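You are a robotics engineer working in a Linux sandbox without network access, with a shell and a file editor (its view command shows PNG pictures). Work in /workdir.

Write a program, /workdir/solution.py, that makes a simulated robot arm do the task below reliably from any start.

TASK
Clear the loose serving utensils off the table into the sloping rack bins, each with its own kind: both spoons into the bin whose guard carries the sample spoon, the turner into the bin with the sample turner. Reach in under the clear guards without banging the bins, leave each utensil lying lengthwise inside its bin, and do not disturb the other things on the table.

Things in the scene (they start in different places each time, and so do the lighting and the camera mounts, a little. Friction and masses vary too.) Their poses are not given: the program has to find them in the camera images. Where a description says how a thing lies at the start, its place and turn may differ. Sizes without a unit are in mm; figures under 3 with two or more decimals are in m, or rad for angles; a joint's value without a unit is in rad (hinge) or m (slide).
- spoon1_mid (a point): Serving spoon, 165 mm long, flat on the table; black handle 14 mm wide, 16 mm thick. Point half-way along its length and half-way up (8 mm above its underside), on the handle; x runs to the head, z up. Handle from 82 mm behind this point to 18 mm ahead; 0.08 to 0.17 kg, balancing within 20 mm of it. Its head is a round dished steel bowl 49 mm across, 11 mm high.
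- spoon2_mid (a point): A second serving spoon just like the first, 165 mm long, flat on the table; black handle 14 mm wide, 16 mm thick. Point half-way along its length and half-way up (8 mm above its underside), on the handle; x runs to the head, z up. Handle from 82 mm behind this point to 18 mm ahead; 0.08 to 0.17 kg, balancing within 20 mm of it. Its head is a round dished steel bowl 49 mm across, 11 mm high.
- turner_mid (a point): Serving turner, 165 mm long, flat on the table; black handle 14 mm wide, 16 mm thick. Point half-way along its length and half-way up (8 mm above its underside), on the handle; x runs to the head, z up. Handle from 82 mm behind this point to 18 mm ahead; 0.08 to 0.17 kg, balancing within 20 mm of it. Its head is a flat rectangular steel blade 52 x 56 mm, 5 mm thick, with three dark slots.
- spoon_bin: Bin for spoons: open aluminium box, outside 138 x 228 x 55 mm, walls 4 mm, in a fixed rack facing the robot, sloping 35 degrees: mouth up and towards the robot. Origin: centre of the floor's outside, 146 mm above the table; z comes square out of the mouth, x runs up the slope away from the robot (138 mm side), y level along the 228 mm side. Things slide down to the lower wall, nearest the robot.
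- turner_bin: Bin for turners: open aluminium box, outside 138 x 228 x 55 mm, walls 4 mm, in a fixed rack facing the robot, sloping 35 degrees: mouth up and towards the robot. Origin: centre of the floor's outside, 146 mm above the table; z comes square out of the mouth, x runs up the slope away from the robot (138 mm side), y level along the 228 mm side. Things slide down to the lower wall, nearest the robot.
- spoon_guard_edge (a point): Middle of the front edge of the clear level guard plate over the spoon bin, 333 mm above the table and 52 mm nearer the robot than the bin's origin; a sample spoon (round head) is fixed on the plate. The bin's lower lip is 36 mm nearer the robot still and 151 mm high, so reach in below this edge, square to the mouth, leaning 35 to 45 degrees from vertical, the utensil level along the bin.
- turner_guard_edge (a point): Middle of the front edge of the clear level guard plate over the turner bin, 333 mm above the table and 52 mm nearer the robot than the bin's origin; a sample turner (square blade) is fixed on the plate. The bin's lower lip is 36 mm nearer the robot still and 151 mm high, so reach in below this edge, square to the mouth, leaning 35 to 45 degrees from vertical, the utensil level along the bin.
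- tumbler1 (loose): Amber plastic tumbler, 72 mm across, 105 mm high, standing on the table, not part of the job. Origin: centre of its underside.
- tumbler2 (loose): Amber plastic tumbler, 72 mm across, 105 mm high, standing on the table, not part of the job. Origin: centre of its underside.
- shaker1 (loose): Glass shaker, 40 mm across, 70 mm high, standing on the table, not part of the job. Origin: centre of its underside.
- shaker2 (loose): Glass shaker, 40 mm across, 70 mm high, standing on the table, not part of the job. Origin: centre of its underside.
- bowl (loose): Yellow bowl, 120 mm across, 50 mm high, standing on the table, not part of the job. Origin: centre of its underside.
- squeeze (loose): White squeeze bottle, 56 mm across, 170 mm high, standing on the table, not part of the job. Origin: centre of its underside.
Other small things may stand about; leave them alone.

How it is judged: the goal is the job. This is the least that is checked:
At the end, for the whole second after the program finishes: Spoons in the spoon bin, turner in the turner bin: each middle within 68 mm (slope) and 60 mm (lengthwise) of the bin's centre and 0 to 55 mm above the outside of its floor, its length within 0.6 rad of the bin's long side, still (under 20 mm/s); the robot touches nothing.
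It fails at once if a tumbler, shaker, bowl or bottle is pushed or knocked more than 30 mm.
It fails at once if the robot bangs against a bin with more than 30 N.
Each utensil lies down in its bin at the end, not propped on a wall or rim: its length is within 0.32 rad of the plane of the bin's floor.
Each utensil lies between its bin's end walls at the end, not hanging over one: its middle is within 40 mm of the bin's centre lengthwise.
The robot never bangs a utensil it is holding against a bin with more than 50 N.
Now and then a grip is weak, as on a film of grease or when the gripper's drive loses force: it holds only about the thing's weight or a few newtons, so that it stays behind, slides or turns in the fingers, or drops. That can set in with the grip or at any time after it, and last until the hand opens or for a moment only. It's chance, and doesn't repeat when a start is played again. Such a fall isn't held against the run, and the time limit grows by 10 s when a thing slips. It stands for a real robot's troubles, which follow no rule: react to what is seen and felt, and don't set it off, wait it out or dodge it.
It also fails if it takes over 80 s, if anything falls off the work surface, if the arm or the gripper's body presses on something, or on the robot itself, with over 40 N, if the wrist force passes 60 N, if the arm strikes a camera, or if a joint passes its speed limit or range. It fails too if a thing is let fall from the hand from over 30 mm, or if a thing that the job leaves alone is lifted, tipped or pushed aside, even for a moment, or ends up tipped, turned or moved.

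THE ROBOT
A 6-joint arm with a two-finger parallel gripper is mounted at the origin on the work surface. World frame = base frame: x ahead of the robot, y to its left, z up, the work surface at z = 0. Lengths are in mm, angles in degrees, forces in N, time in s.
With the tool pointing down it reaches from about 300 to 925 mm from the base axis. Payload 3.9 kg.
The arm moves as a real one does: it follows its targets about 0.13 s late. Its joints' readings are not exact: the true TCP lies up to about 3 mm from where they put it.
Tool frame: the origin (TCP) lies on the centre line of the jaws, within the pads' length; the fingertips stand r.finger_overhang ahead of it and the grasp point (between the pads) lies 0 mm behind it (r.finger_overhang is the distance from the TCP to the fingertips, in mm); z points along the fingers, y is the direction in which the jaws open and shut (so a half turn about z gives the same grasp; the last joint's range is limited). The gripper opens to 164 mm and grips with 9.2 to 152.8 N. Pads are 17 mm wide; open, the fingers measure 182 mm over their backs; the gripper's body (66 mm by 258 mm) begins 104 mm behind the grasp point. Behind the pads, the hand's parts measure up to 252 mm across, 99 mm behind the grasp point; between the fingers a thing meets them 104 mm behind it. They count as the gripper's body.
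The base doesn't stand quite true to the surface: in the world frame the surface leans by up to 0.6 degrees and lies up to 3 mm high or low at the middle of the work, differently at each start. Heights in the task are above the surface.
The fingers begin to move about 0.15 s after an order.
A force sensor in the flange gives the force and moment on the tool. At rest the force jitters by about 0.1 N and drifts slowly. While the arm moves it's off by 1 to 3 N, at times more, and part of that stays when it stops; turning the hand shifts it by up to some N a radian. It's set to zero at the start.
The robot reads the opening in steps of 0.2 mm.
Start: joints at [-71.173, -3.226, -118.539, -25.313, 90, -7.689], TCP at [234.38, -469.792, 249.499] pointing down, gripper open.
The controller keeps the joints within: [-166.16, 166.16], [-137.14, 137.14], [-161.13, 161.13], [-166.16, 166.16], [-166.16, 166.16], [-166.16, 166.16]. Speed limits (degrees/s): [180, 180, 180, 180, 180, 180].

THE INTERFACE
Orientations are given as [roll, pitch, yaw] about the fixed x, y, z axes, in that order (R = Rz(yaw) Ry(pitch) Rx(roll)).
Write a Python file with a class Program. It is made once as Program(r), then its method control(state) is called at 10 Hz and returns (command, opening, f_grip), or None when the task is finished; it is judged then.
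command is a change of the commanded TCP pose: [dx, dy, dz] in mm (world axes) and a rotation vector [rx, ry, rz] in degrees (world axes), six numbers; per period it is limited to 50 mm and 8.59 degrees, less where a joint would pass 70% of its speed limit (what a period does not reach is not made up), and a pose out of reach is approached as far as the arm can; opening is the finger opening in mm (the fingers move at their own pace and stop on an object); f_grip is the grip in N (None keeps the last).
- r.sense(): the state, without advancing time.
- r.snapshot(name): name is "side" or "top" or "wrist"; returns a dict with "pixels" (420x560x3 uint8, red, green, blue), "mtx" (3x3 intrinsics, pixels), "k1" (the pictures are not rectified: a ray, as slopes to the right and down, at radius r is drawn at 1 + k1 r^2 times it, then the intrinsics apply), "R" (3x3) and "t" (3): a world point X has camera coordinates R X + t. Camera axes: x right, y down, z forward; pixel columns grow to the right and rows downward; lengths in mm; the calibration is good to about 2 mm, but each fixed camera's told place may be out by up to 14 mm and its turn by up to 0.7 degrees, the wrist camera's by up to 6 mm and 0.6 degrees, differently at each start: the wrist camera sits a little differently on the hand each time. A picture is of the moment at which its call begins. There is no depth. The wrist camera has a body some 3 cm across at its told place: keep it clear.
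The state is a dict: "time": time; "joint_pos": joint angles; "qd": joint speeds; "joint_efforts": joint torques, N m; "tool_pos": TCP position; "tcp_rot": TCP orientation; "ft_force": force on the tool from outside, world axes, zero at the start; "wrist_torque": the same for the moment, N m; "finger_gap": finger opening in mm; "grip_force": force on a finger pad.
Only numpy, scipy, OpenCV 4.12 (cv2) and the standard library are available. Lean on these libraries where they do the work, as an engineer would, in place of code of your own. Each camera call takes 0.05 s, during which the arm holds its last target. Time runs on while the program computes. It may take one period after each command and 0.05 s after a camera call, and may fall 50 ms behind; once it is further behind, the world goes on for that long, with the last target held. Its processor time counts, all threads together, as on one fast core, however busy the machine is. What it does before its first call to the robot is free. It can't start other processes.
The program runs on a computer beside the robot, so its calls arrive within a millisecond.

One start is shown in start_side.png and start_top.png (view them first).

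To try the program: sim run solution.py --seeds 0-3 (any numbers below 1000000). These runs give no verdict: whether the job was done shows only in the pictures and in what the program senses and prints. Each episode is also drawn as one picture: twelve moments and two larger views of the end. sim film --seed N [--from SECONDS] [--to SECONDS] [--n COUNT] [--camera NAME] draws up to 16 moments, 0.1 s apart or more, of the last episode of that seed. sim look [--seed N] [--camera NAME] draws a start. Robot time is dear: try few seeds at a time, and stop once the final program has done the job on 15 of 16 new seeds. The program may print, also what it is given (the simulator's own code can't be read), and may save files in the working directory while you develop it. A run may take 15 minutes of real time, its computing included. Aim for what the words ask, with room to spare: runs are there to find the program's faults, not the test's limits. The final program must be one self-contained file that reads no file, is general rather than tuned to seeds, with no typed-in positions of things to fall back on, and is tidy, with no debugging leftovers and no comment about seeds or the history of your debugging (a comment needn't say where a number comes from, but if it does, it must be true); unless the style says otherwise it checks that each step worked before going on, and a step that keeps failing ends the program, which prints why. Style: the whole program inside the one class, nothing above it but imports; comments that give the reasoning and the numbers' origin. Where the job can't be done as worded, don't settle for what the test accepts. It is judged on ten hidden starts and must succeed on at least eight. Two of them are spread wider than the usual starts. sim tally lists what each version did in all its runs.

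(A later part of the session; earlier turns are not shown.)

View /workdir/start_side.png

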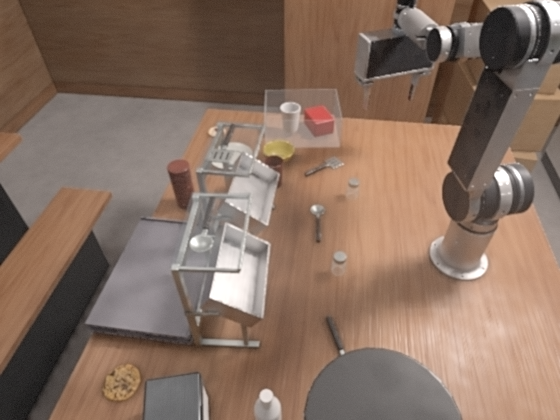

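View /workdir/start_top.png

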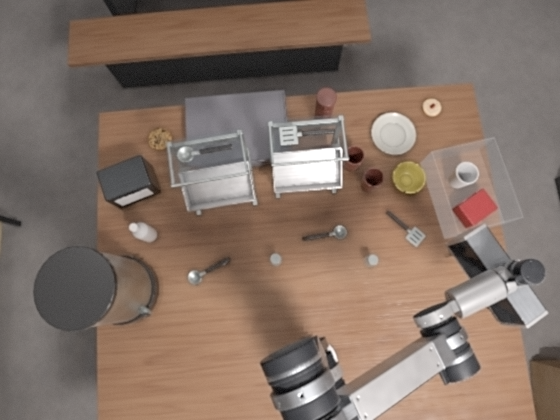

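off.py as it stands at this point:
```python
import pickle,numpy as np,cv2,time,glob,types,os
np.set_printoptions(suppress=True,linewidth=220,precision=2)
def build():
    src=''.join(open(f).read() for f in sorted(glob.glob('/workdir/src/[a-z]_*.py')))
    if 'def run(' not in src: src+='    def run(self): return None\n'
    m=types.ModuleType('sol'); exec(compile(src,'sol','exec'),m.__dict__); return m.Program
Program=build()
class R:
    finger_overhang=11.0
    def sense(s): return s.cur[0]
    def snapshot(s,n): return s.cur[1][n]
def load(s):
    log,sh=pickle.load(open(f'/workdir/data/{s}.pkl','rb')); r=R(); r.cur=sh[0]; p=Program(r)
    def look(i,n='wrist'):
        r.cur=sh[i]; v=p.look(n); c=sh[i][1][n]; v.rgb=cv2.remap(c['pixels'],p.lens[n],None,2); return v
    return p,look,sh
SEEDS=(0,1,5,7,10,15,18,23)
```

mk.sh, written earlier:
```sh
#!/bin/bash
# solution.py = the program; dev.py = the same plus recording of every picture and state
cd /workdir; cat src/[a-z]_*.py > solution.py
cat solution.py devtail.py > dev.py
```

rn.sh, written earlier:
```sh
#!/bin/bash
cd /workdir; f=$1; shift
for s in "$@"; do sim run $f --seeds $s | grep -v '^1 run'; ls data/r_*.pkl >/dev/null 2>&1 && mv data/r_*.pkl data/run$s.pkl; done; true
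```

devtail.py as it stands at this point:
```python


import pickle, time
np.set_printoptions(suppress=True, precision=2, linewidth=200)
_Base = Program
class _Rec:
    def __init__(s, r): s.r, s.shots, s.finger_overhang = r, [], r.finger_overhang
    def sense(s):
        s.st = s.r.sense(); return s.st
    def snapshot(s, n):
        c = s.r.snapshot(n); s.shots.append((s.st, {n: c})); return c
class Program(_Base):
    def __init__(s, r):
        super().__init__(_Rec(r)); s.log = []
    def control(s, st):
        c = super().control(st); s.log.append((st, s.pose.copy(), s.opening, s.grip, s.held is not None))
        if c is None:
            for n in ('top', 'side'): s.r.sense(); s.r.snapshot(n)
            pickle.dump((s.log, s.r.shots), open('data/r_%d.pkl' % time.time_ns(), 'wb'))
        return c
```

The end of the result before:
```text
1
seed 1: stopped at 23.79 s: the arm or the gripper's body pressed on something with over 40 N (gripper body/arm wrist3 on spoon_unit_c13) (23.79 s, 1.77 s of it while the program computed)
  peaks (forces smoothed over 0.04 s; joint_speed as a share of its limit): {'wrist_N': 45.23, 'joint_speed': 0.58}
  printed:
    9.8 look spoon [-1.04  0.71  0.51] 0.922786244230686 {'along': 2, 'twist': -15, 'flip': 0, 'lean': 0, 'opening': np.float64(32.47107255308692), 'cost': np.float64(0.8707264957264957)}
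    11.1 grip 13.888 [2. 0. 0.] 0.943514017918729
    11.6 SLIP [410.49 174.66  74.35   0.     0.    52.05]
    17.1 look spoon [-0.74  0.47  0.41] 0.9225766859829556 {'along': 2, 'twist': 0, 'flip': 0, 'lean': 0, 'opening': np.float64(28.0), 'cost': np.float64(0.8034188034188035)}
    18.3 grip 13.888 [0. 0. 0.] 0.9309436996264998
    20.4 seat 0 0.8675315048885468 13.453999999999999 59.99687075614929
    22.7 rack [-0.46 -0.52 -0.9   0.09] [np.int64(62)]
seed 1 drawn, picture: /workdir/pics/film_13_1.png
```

```bash
cd /workdir; sim film --seed 1 --from 20.4 --to 23.8 --n 12 --camera side;  sim film --seed 1 --from 22.6 --to 23.8 --n 6 --camera wrist
```

View /workdir/pics/film_13_1.png

```text
picture: /workdir/pics/part_1_1.png
picture: /workdir/pics/part_2_1.png
```

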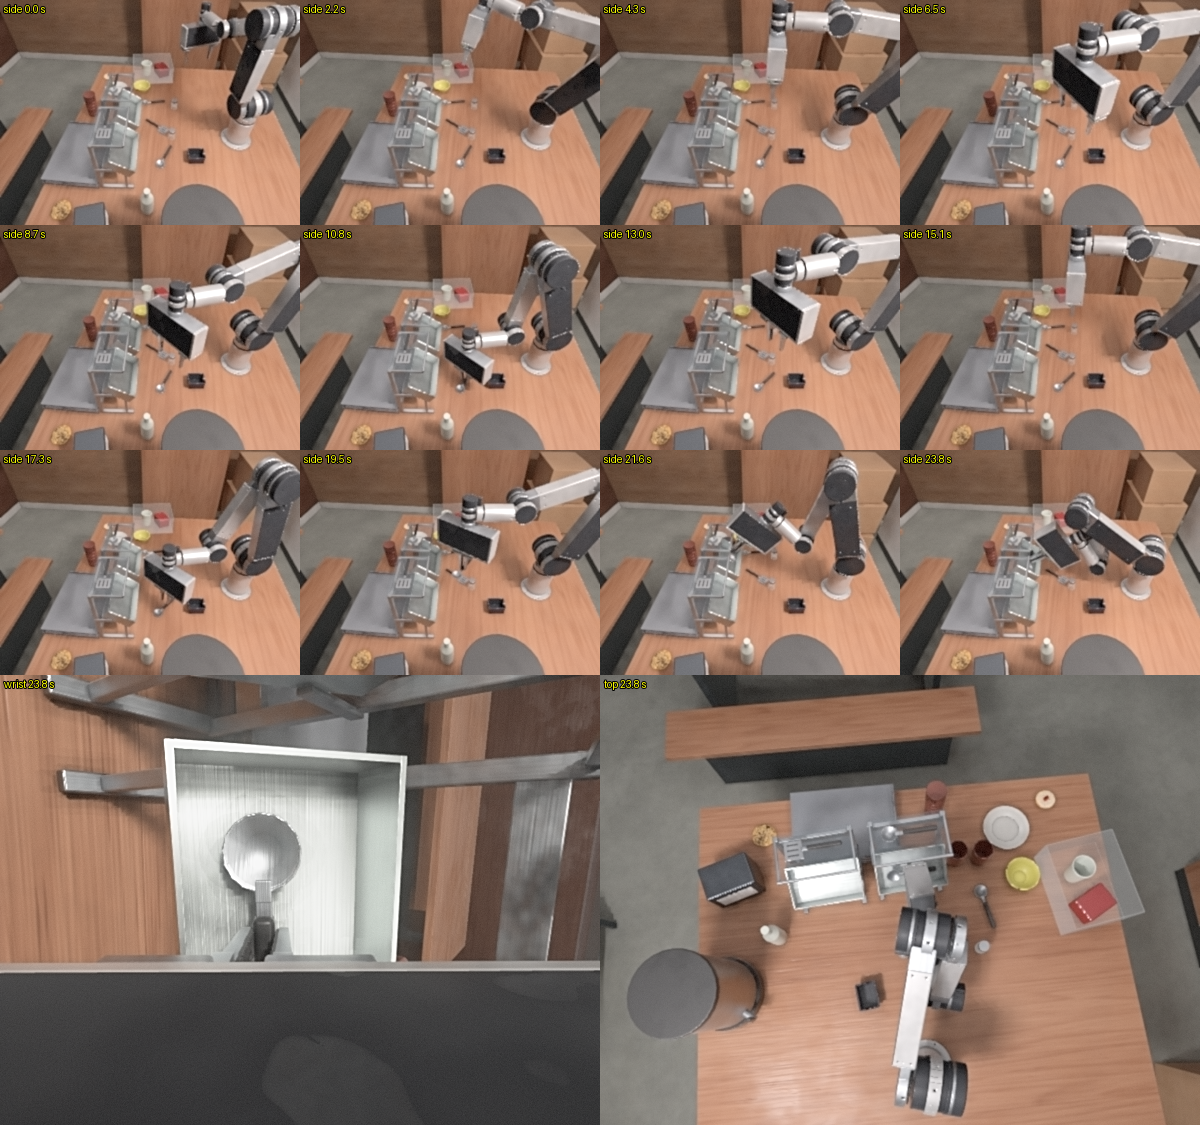

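View /workdir/pics/part_1_1.png

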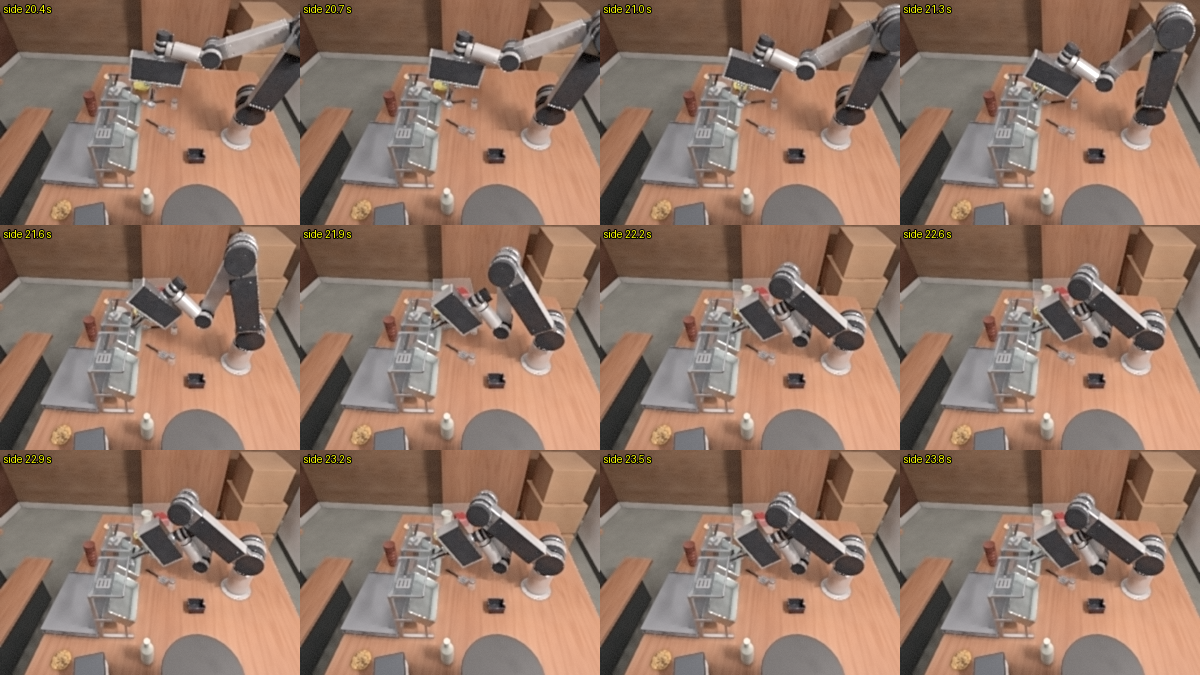

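```bash
cd /workdir; cat dev.py > exp2.py; cat >> exp2.py <<'E'
    def run(self):
        yield from self.survey()
        rack=self.racks[0]; held=SimpleNamespace(seat=np.eye(4)); self.opening=14
        e=self.entry_path(rack,held,1)
        yield from self.go(e[0]); yield from self.go(*e[1:5],speed=170); yield from self.settle()
        self.refine_rack(rack); e=self.entry_path(rack,held,1)
        yield from self.go(e[5],speed=70); yield from self.wait(4); self.look('wrist'); self.r.snapshot('side')
        f0,m0=self.state['ft_force'],self.state['wrist_torque']
        for p in np.linspace(e[5],e[6],60):
            yield self.command(p)
            f=self.state['ft_force']-f0;m=self.state['wrist_torque']-m0
            if np.linalg.norm(f)>4:
                yield self.command(p)
                f=self.state['ft_force']-f0;m=self.state['wrist_torque']-m0
                R=self.axes(p)[0];print('contact',self.apply(np.linalg.inv(rack.frame),self.here()),f,f@R,m@R,self.state['tcp_rot']);break
        self.look('wrist'); self.r.snapshot('side')
        yield from self.go(e[5],e[4],speed=70)
E
./rn.sh exp2.py 1
```

```text
seed 1: stopped at 16.91 s: the program stopped with an error, or used up its computing time (16.91 s, 0.76 s of it while the program computed)
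  peaks (forces smoothed over 0.04 s; joint_speed as a share of its limit): {'wrist_N': 19.15, 'joint_speed': 0.56}
  printed:
    Traceback (most recent call last):
      File "/workdir/exp2.py", line 1127, in control
        c = super().control(st); s.log.append((st, s.pose.copy(), s.opening, s.grip, s.held is not None))
      File "/workdir/exp2.py", line 806, in control
        return next(self.steps, None)
      File "/workdir/exp2.py", line 1148, in run
        yield from self.go(e[5],e[4],speed=70)
      File "/workdir/exp2.py", line 869, in go
        raise self.Trouble(f"the hand met something unseen near {self.here().round()}")
    program.Program.Trouble: the hand met something unseen near [613. -14. 169.]
    11.4 rack [-0.46 -0.57 -0.9   0.11] [np.int64(61)]
    contact [-37.35  -2.14 168.57] [-18.65  -2.06   0.96] [ -0.95  -9.54 -16.16] [-0.43  0.1  -0.04] [124.39  -0.29  93.55]
seed 1 drawn, picture: /workdir/pics/film_14_1.png
```

```bash
cd /workdir; cat > devtail.py <<'E'


import pickle, time
np.set_printoptions(suppress=True, precision=2, linewidth=200, legacy='1.25')
_Base = Program
class _Rec:
    def __init__(s, r): s.r, s.f, s.finger_overhang = r, open('data/r_%d.pkl' % time.time_ns(), 'wb'), r.finger_overhang
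    def put(s, *x): pickle.dump(x, s.f); s.f.flush()
    def sense(s):
        s.st = s.r.sense(); return s.st
    def snapshot(s, n):
        c = s.r.snapshot(n); s.put('shot', s.st, {n: c}); return c
class Program(_Base):
    def __init__(s, r):
        super().__init__(_Rec(r))
    def control(s, st):
        c = super().control(st)
        s.r.put('log', st, s.pose.copy(), s.opening, s.grip, s.held is not None, s.sent.copy(), s.table.copy(), dict(s.mount), [(k.frame, getattr(k, 'kind', None)) for k in s.racks], c)
        if c is None:
            for n in ('top', 'side'): s.r.sense(); s.r.snapshot(n)
        return c
E
cat >> off.py <<'E'
def rec(s):
    f=open(f'/workdir/data/run{s}.pkl','rb');L=[];S=[]
    while True:
        try: x=pickle.load(f)
        except Exception: return L,S
        (L if x[0]=='log' else S).append(x[1:])
E
./mk.sh; cat dev.py > exp2.py; cat >> exp2.py <<'E'
    def run(self):
        yield from self.survey()
        rack=self.racks[0]; held=SimpleNamespace(seat=np.eye(4)); self.opening=14
        e=self.entry_path(rack,held,1)
        yield from self.go(e[0]); yield from self.settle(); yield from self.go(*e[1:5],speed=170); yield from self.wait(8)
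        self.look('wrist')
E
./rn.sh exp2.py 1; python3 -c "
from off import *
from scipy.spatial.transform import Rotation as Ro
L,S=rec(1)
for l in L[50:]:
    st=l[0];R=Ro.from_euler('xyz',st['tcp_rot'],degrees=True)
    print(round(st['time'],2),l[1].round(1),(st['tool_pos']-l[5][:3,3]).round(1),(R*Ro.from_matrix(l[5][:3,:3]).inv()).as_rotvec(degrees=True).round(1),st['joint_pos'].round(1),Program.joints(l[1])[0][0].round(1), None if l[-1] is None else np.linalg.norm(l[-1][0][3:]).round(1))"
```

```text
seed 1: ran (13.6 s, 0.75 s of it while the program computed)
  peaks (forces smoothed over 0.04 s; joint_speed as a share of its limit): {'wrist_N': 3.11, 'joint_speed': 0.56}
seed 1 drawn, picture: /workdir/pics/film_15_1.png
5.25 [470. 240. 450.   0. -22.   0.] [-0.5 -1.4  0.6] [0.  0.1 0.1] [  24.2  -19.  -113.3  -24.4   81.3   22.5] [  24.4  -18.9 -113.3  -24.7   81.1   22.8] 0.0
5.35 [470. 240. 450.   0. -22.   0.] [-0.  -0.7  0.8] [ 0. -0.  0.] [  24.3  -18.9 -113.3  -24.6   81.1   22.7] [  24.4  -18.9 -113.3  -24.7   81.1   22.8] 0.0
5.45 [470. 240. 450.   0. -22.   0.] [ 0.1 -0.6  0.9] [ 0.  -0.1 -0. ] [  24.3  -18.9 -113.3  -24.7   81.1   22.7] [  24.4  -18.9 -113.3  -24.7   81.1   22.8] 0.0
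5.55 [470. 240. 450.   0. -22.   0.] [ 0.2 -0.6  0.7] [-0.  -0.1 -0. ] [  24.3  -18.9 -113.3  -24.7   81.1   22.7] [  24.4  -18.9 -113.3  -24.7   81.1   22.8] 0.0
5.65 [465.  241.7 447.2   0.  -20.8   2.2] [ 5.2 -2.2  3.4] [ 0.8 -1.3 -2.1] [  24.3  -18.9 -113.3  -24.7   81.1   22.7] [  24.5  -18.9 -112.8  -22.9   81.5   20.9] 2.5
5.8 [455.  245.  441.7   0.  -18.3   6.7] [14.6 -5.5  8.2] [ 2.1 -3.6 -6. ] [  24.3  -18.9 -113.3  -24.5   81.1   22.5] [  24.8  -18.8 -111.6  -19.5   82.4   17. ] 5.1
5.9 [440.  250.  433.3   0.  -14.7  13.3] [25.  -9.2 13.3] [  3.3  -6.1 -10.6] [  24.5  -18.9 -112.8  -23.    81.5   20.8] [  25.2  -18.6 -109.8  -14.5   83.8   11.2] 7.6
6.0 [425. 255. 425.   0. -11.  20.] [ 31.3 -11.1  16.8] [  3.4  -7.6 -13.3] [  24.7  -18.9 -111.8  -19.9   82.2   17.4] [  25.6  -18.2 -108.2   -9.9   85.3    5.2] 7.6
6.1 [410.  260.  416.7   0.   -7.3  26.7] [ 33.3 -11.6  17.7] [  2.8  -8.  -14.3] [  25.1  -18.7 -110.3  -15.6   83.5   12.3] [  26.   -17.6 -106.6   -5.6   86.8   -0.8] 7.6
6.2 [395.  265.  408.3   0.   -3.7  33.3] [ 33.8 -11.7  17.9] [  2.   -8.2 -14.7] [  25.5  -18.3 -108.7  -11.1   84.9    6.5] [  26.4  -16.9 -105.1   -1.5   88.4   -7. ] 7.6
6.3 [385.  268.3 402.8   0.   -1.2  37.8] [ 28.9 -10.1  15.2] [  1.   -7.  -12.6] [  25.9  -17.8 -107.1   -6.7   86.4    0.5] [  26.6  -16.4 -104.2    1.1   89.5  -11.2] 5.1
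6.4 [380. 270. 400.   0.   0.  40.] [19.5 -7.1 10. ] [ 0.3 -4.7 -8.6] [  26.2  -17.1 -105.7   -2.8   87.9   -5.3] [  26.7  -16.1 -103.8    2.3   90.   -13.3] 2.5
6.5 [380. 270. 400.   0.   0.  40.] [ 8.7 -3.6  4. ] [ 0.  -2.1 -3.8] [  26.5  -16.6 -104.7    0.1   89.    -9.7] [  26.7  -16.1 -103.8    2.3   90.   -13.3] 0.0
6.6 [380. 270. 400.   0.   0.  40.] [ 2.5 -1.6  0.7] [-0.1 -0.6 -1.2] [  26.6  -16.3 -104.1    1.6   89.7  -12.2] [  26.7  -16.1 -103.8    2.3   90.   -13.3] 0.0
6.7 [380. 270. 400.   0.   0.  40.] [ 0.7 -0.9  0.1] [-0.  -0.2 -0.3] [  26.7  -16.2 -103.9    2.1   89.9  -13. ] [  26.7  -16.1 -103.8    2.3   90.   -13.3] 0.0
6.8 [380. 270. 400.   0.   0.  40.] [ 0.3 -0.7  0.2] [-0.  -0.1 -0.1] [  26.7  -16.1 -103.8    2.2   90.   -13.2] [  26.7  -16.1 -103.8    2.3   90.   -13.3] 0.0
6.9 [380. 270. 400.   0.   0.  40.] [ 0.2 -0.5  0.4] [ 0.  -0.1 -0. ] [  26.7  -16.1 -103.8    2.3   90.   -13.3] [  26.7  -16.1 -103.8    2.3   90.   -13.3] 0.0
7.0 [380. 270. 400.   0.   0.  40.] [ 0.2 -0.5  0.5] [ 0.  -0.1 -0. ] [  26.7  -16.1 -103.8    2.3   90.   -13.3] [  26.7  -16.1 -103.8    2.3   90.   -13.3] 0.0
7.1 [384.6 259.3 394.9   0.   -0.3  42. ] [-6.8 11.5  3.5] [-0.2 -0.1 -2. ] [  26.7  -16.1 -103.8    2.3   90.   -13.3] [  25.4  -16.6 -105.1    1.2   89.9  -16.6] 2.0
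8.05 [393.6 238.1 384.7   0.1  -0.9  45.9] [-14.9  31.5  13.7] [-0.1  0.5 -5.5] [  26.4  -16.1 -103.8    2.3   90.1  -13.9] [  22.6  -17.6 -107.7   -1.    89.7  -23.3] 4.0
8.15 [407.2 206.4 369.4   0.1  -1.8  51.8] [-22.8  53.8  26.1] [ 0.1  1.4 -9.6] [  25.   -16.4 -104.5    1.7   90.2  -17.1] [  18.3  -18.6 -111.4   -4.5   89.5  -33.5] 5.9
8.25 [420.6 174.9 354.3   0.2  -2.6  57.6] [-27.3  66.6  32.8] [  0.4   1.8 -11.9] [  22.5  -17.1 -106.7   -0.2   90.2  -23.2] [  14.   -19.2 -114.8   -8.2   89.5  -43.6] 5.9
8.35 [434.  143.5 339.3   0.2  -3.5  63.5] [-28.3  70.4  34.6] [  0.6   2.  -12.6] [  18.8  -18.  -109.8   -3.2   90.   -32.1] [   9.7  -19.3 -117.9  -12.1   89.6  -53.8] 5.9
8.45 [447.4 112.  324.1   0.3  -4.4  69.3] [-28.4  71.2  34.9] [  0.8   2.  -12.8] [  14.6  -18.6 -113.2   -6.7   90.   -41.8] [   5.4  -18.8 -120.7  -16.3   89.8  -63.9] 5.9
8.55 [461.   80.3 308.9   0.3  -5.3  75.2] [-28.4  71.3  35.1] [  0.9   2.1 -12.9] [  10.4  -18.7 -116.3  -10.6   90.   -51.9] [   1.1  -17.8 -123.2  -20.7   90.2  -74. ] 5.9
8.65 [474.7  48.3 293.5   0.4  -6.2  81.1] [-28.5  71.8  36. ] [  1.1   2.  -13. ] [   6.1  -18.4 -119.2  -14.7   90.1  -61.9] [  -3.1  -16.1 -125.4  -25.5   90.7  -84.2] 6.0
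8.75 [488.6  15.7 277.9   0.4  -7.1  87.2] [-28.8  72.8  36.5] [  1.3   2.1 -13.2] [   1.9  -17.5 -121.7  -19.    90.4  -72. ] [  -7.2  -13.7 -127.2  -30.4   91.3  -94.3] 6.1
8.85 [497.9  -6.3 267.3   0.4  -7.7  91.2] [-24.4  62.7  31.7] [  1.3   1.8 -11.3] [  -2.3  -16.  -123.9  -23.6   90.9  -82.1] [  -9.9  -11.8 -128.1  -33.8   91.7 -101. ] 4.1
8.95 [502.7 -17.3 262.    0.5  -8.   93.3] [-16.2  42.8  21.9] [ 1.   1.2 -7.7] [  -6.2  -13.9 -125.7  -28.2   91.3  -91.7] [ -11.2  -10.7 -128.5  -35.5   92.  -104.3] 2.1
9.05 [502.7 -17.3 262.    0.5  -8.   93.3] [-6.9 19.  10.2] [ 0.5  0.6 -3.4] [  -9.1  -12.  -126.9  -31.7   91.8  -98.8] [ -11.2  -10.7 -128.5  -35.5   92.  -104.3] 0.0
9.15 [502.7 -17.3 262.    0.5  -8.   93.3] [-1.7  5.4  3.5] [ 0.2  0.2 -1. ] [ -10.7  -10.9 -127.4  -33.8   92.  -102.8] [ -11.2  -10.7 -128.5  -35.5   92.  -104.3] 0.0
9.25 [502.7 -17.3 262.    0.5  -8.   93.3] [-0.   1.2  1.6] [ 0.1  0.  -0.2] [ -11.2  -10.5 -127.6  -34.4   92.2 -104.1] [ -11.2  -10.7 -128.5  -35.5   92.  -104.3] 0.0
9.35 [502.7 -17.3 262.    0.5  -8.   93.3] [0.4 0.4 1.2] [ 0.1 -0.  -0. ] [ -11.3  -10.4 -127.7  -34.6   92.2 -104.4] [ -11.2  -10.7 -128.5  -35.5   92.  -104.3] 0.0
9.45 [502.7 -17.3 262.    0.5  -8.   93.3] [0.3 0.1 1. ] [ 0.1 -0.   0. ] [ -11.3  -10.4 -127.7  -34.7   92.2 -104.5] [ -11.2  -10.7 -128.5  -35.5   92.  -104.3] 0.0
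9.55 [502.7 -17.3 262.    0.5  -8.   93.3] [ 0.3 -0.1  0.8] [ 0.1 -0.   0. ] [ -11.4  -10.4 -127.7  -34.7   92.2 -104.5] [ -11.2  -10.7 -128.5  -35.5   92.  -104.3] 0.0
9.65 [507.9 -17.  261.5   0.5  -9.   93.3] [-5.1 -0.5  1.3] [0. 1. 0.] [ -11.4  -10.4 -127.7  -34.7   92.2 -104.5] [ -11.2  -10.2 -129.   -37.6   92.2 -104.3] 1.0
9.75 [518.5 -16.4 260.5   0.6 -11.1  93.3] [-14.8  -1.2   2.2] [-0.1  2.9  0. ] [ -11.4  -10.3 -127.8  -35.    92.2 -104.6] [ -11.2   -9.  -130.1  -41.8   92.8 -104.2] 2.1
9.85 [534.4 -15.5 258.9   0.8 -14.2  93.3] [-26.   -1.9   3.4] [-0.3  5.1  0.1] [ -11.4   -9.9 -128.3  -36.9   92.5 -104.5] [ -11.2   -7.  -131.6  -48.4   93.5 -104. ] 3.1
9.95 [550.2 -14.6 257.4   1.  -17.2  93.3] [-32.1  -2.4   4.1] [-0.3  6.3  0.1] [ -11.4   -8.8 -129.3  -40.6   92.9 -104.5] [ -11.1   -4.6 -133.   -55.2   94.2 -103.8] 3.1
10.05 [564.5 -13.8 255.5   1.2 -20.5  93.3] [-32.4  -2.5   4.5] [-0.4  6.8  0.1] [ -11.4   -7.1 -130.6  -46.3   93.6 -104.3] [ -11.2   -1.9 -134.6  -62.6   95.  -103.6] 3.2
10.15 [575.4 -13.2 252.9   1.4 -23.9  93.3] [-27.9  -2.4   5.4] [-0.4  7.3  0.1] [ -11.4   -4.9 -132.   -52.9   94.3 -104.1] [ -11.4    0.9 -136.7  -70.9   95.9 -103.4] 3.5
10.25 [582.7 -12.7 249.7   1.6 -27.6  93.3] [-20.9  -1.9   6.6] [-0.4  7.8  0.1] [ -11.4   -2.4 -133.6  -60.1   95.1 -103.9] [ -11.7    4.2 -139.3  -80.3   96.9 -103.3] 3.7
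10.35 [588.  -12.4 246.2   1.8 -31.2  93.3] [-14.5  -1.5   7.4] [-0.4  8.   0.1] [ -11.6    0.3 -135.7  -68.2   96.  -103.7] [ -12.1    8.  -141.8  -90.2   97.9 -103.2] 3.7
10.45 [593.  -12.1 242.9   2.  -34.7  93.3] [-11.1  -1.3   7.5] [-0.4  7.9  0.1] [ -11.8    3.5 -138.1  -77.2   96.9 -103.6] [ -12.4   12.6 -143.7 -100.1   98.9 -103. ] 3.5
10.55 [597.5 -11.9 239.3   2.2 -38.1  93.3] [-9.3 -1.3  7.8] [-0.4  7.7  0.1] [ -12.2    7.1 -140.5  -86.8   97.9 -103.4] [ -12.8   17.7 -145.2 -110.    99.9 -102.8] 3.4
10.65 [600.9 -11.7 235.    2.4 -41.3  93.3] [-7.5 -1.1  8.7] [-0.4  7.4  0.1] [ -12.5   11.4 -142.6  -96.6   98.9 -103.2] [ -13.2   23.3 -146.4 -119.9  100.8 -102.5] 3.2
10.75 [603.3 -11.5 229.9   2.6 -44.5  93.3] [-5.4 -1.1 10.4] [-0.4  7.2  0.1] [ -12.9   16.2 -144.3 -106.4   99.9 -103. ] [ -13.5   29.5 -147.1 -129.9  101.7 -102.2] 3.2
10.85 [605.3 -11.4 224.1   2.8 -47.8  93.3] [-3.7 -1.  12. ] [-0.4  7.1  0.1] [ -13.3   21.6 -145.6 -116.3  100.8 -102.7] [ -14.    36.1 -147.2 -139.9  102.7 -101.8] 3.3
10.95 [606.1 -11.4 216.5   2.9 -51.   93.3] [-1.7 -0.9 14.9] [-0.4  7.1  0.1] [ -13.7   27.6 -146.4 -126.2  101.8 -102.4] [ -14.4   43.2 -146.8 -149.7  103.7 -101.4] 3.2
11.05 [604.5 -11.5 205.7   3.1 -53.9  93.3] [ 2.1 -0.8 20.1] [-0.4  6.8  0.1] [ -14.1   34.  -146.7 -136.2  102.8 -102. ] [ -14.9   50.4 -146.  -158.9  104.7 -101. ] 2.9
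11.15 [602.2 -11.6 197.    3.2 -55.6  93.3] [ 4.8 -0.5 20.9] [-0.3  5.5  0.1] [ -14.5   40.9 -146.6 -146.   103.7 -101.6] [ -15.3   55.1 -145.2 -164.6  105.3 -100.7] 1.8
11.25 [600.5 -11.7 192.    3.3 -56.4  93.3] [ 5.2 -0.5 16.2] [-0.2  3.5  0.1] [ -15.    47.7 -146.1 -154.9  104.6 -101.2] [ -15.5   57.5 -144.8 -167.3  105.6 -100.7] 0.8
11.35 [600.5 -11.7 192.    3.3 -56.4  93.3] [ 2.8 -0.4  7.4] [-0.1  1.6  0.1] [ -15.4   52.7 -145.5 -161.3  105.3 -101. ] [ -15.5   57.5 -144.8 -167.3  105.6 -100.7] 0.0
11.45 [600.5 -11.7 192.    3.3 -56.4  93.3] [ 0.8 -0.4  1.8] [-0.   0.6  0.1] [ -15.6   55.6 -145.1 -164.7  105.7 -100.8] [ -15.5   57.5 -144.8 -167.3  105.6 -100.7] 0.0
11.55 [600.5 -11.7 192.    3.3 -56.4  93.3] [ 0.2 -0.4  0.4] [0.  0.2 0.1] [ -15.7   56.4 -144.9 -165.7  105.8 -100.8] [ -15.5   57.5 -144.8 -167.3  105.6 -100.7] 0.0
11.65 [600.5 -11.7 192.    3.3 -56.4  93.3] [ 0.2 -0.3  0.6] [0.  0.1 0.1] [ -15.7   56.6 -144.8 -166.   105.9 -100.7] [ -15.5   57.5 -144.8 -167.3  105.6 -100.7] 0.0
11.75 [600.5 -11.7 192.    3.3 -56.4  93.3] [ 0.3 -0.3  0.9] [0.  0.  0.1] [ -15.7   56.6 -144.8 -166.1  105.9 -100.7] [ -15.5   57.5 -144.8 -167.3  105.6 -100.7] 0.0
11.85 [600.5 -11.7 192.    3.3 -56.4  93.3] [ 0.3 -0.4  0.9] [0.  0.  0.1] [ -15.7   56.7 -144.8 -166.1  105.9 -100.7] [ -15.5   57.5 -144.8 -167.3  105.6 -100.7] 0.0
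11.95 [600.5 -11.7 192.    3.3 -56.4  93.3] [ 0.4 -0.4  0.8] [ 0.  -0.   0.1] [ -15.7   56.7 -144.8 -166.1  105.9 -100.7] [ -15.5   57.5 -144.8 -167.3  105.6 -100.7] 0.0
12.05 [600.5 -11.7 192.    3.3 -56.4  93.3] [ 0.4 -0.4  0.8] [0.  0.  0.1] [ -15.7   56.7 -144.8 -166.1  105.9 -100.7] [ -15.5   57.5 -144.8 -167.3  105.6 -100.7] 0.0
12.15 [600.5 -11.7 192.    3.3 -56.4  93.3] [ 0.4 -0.4  0.7] [0.  0.  0.1] [ -15.7   56.7 -144.8 -166.1  105.9 -100.7] [ -15.5   57.5 -144.8 -167.3  105.6 -100.7] None
```

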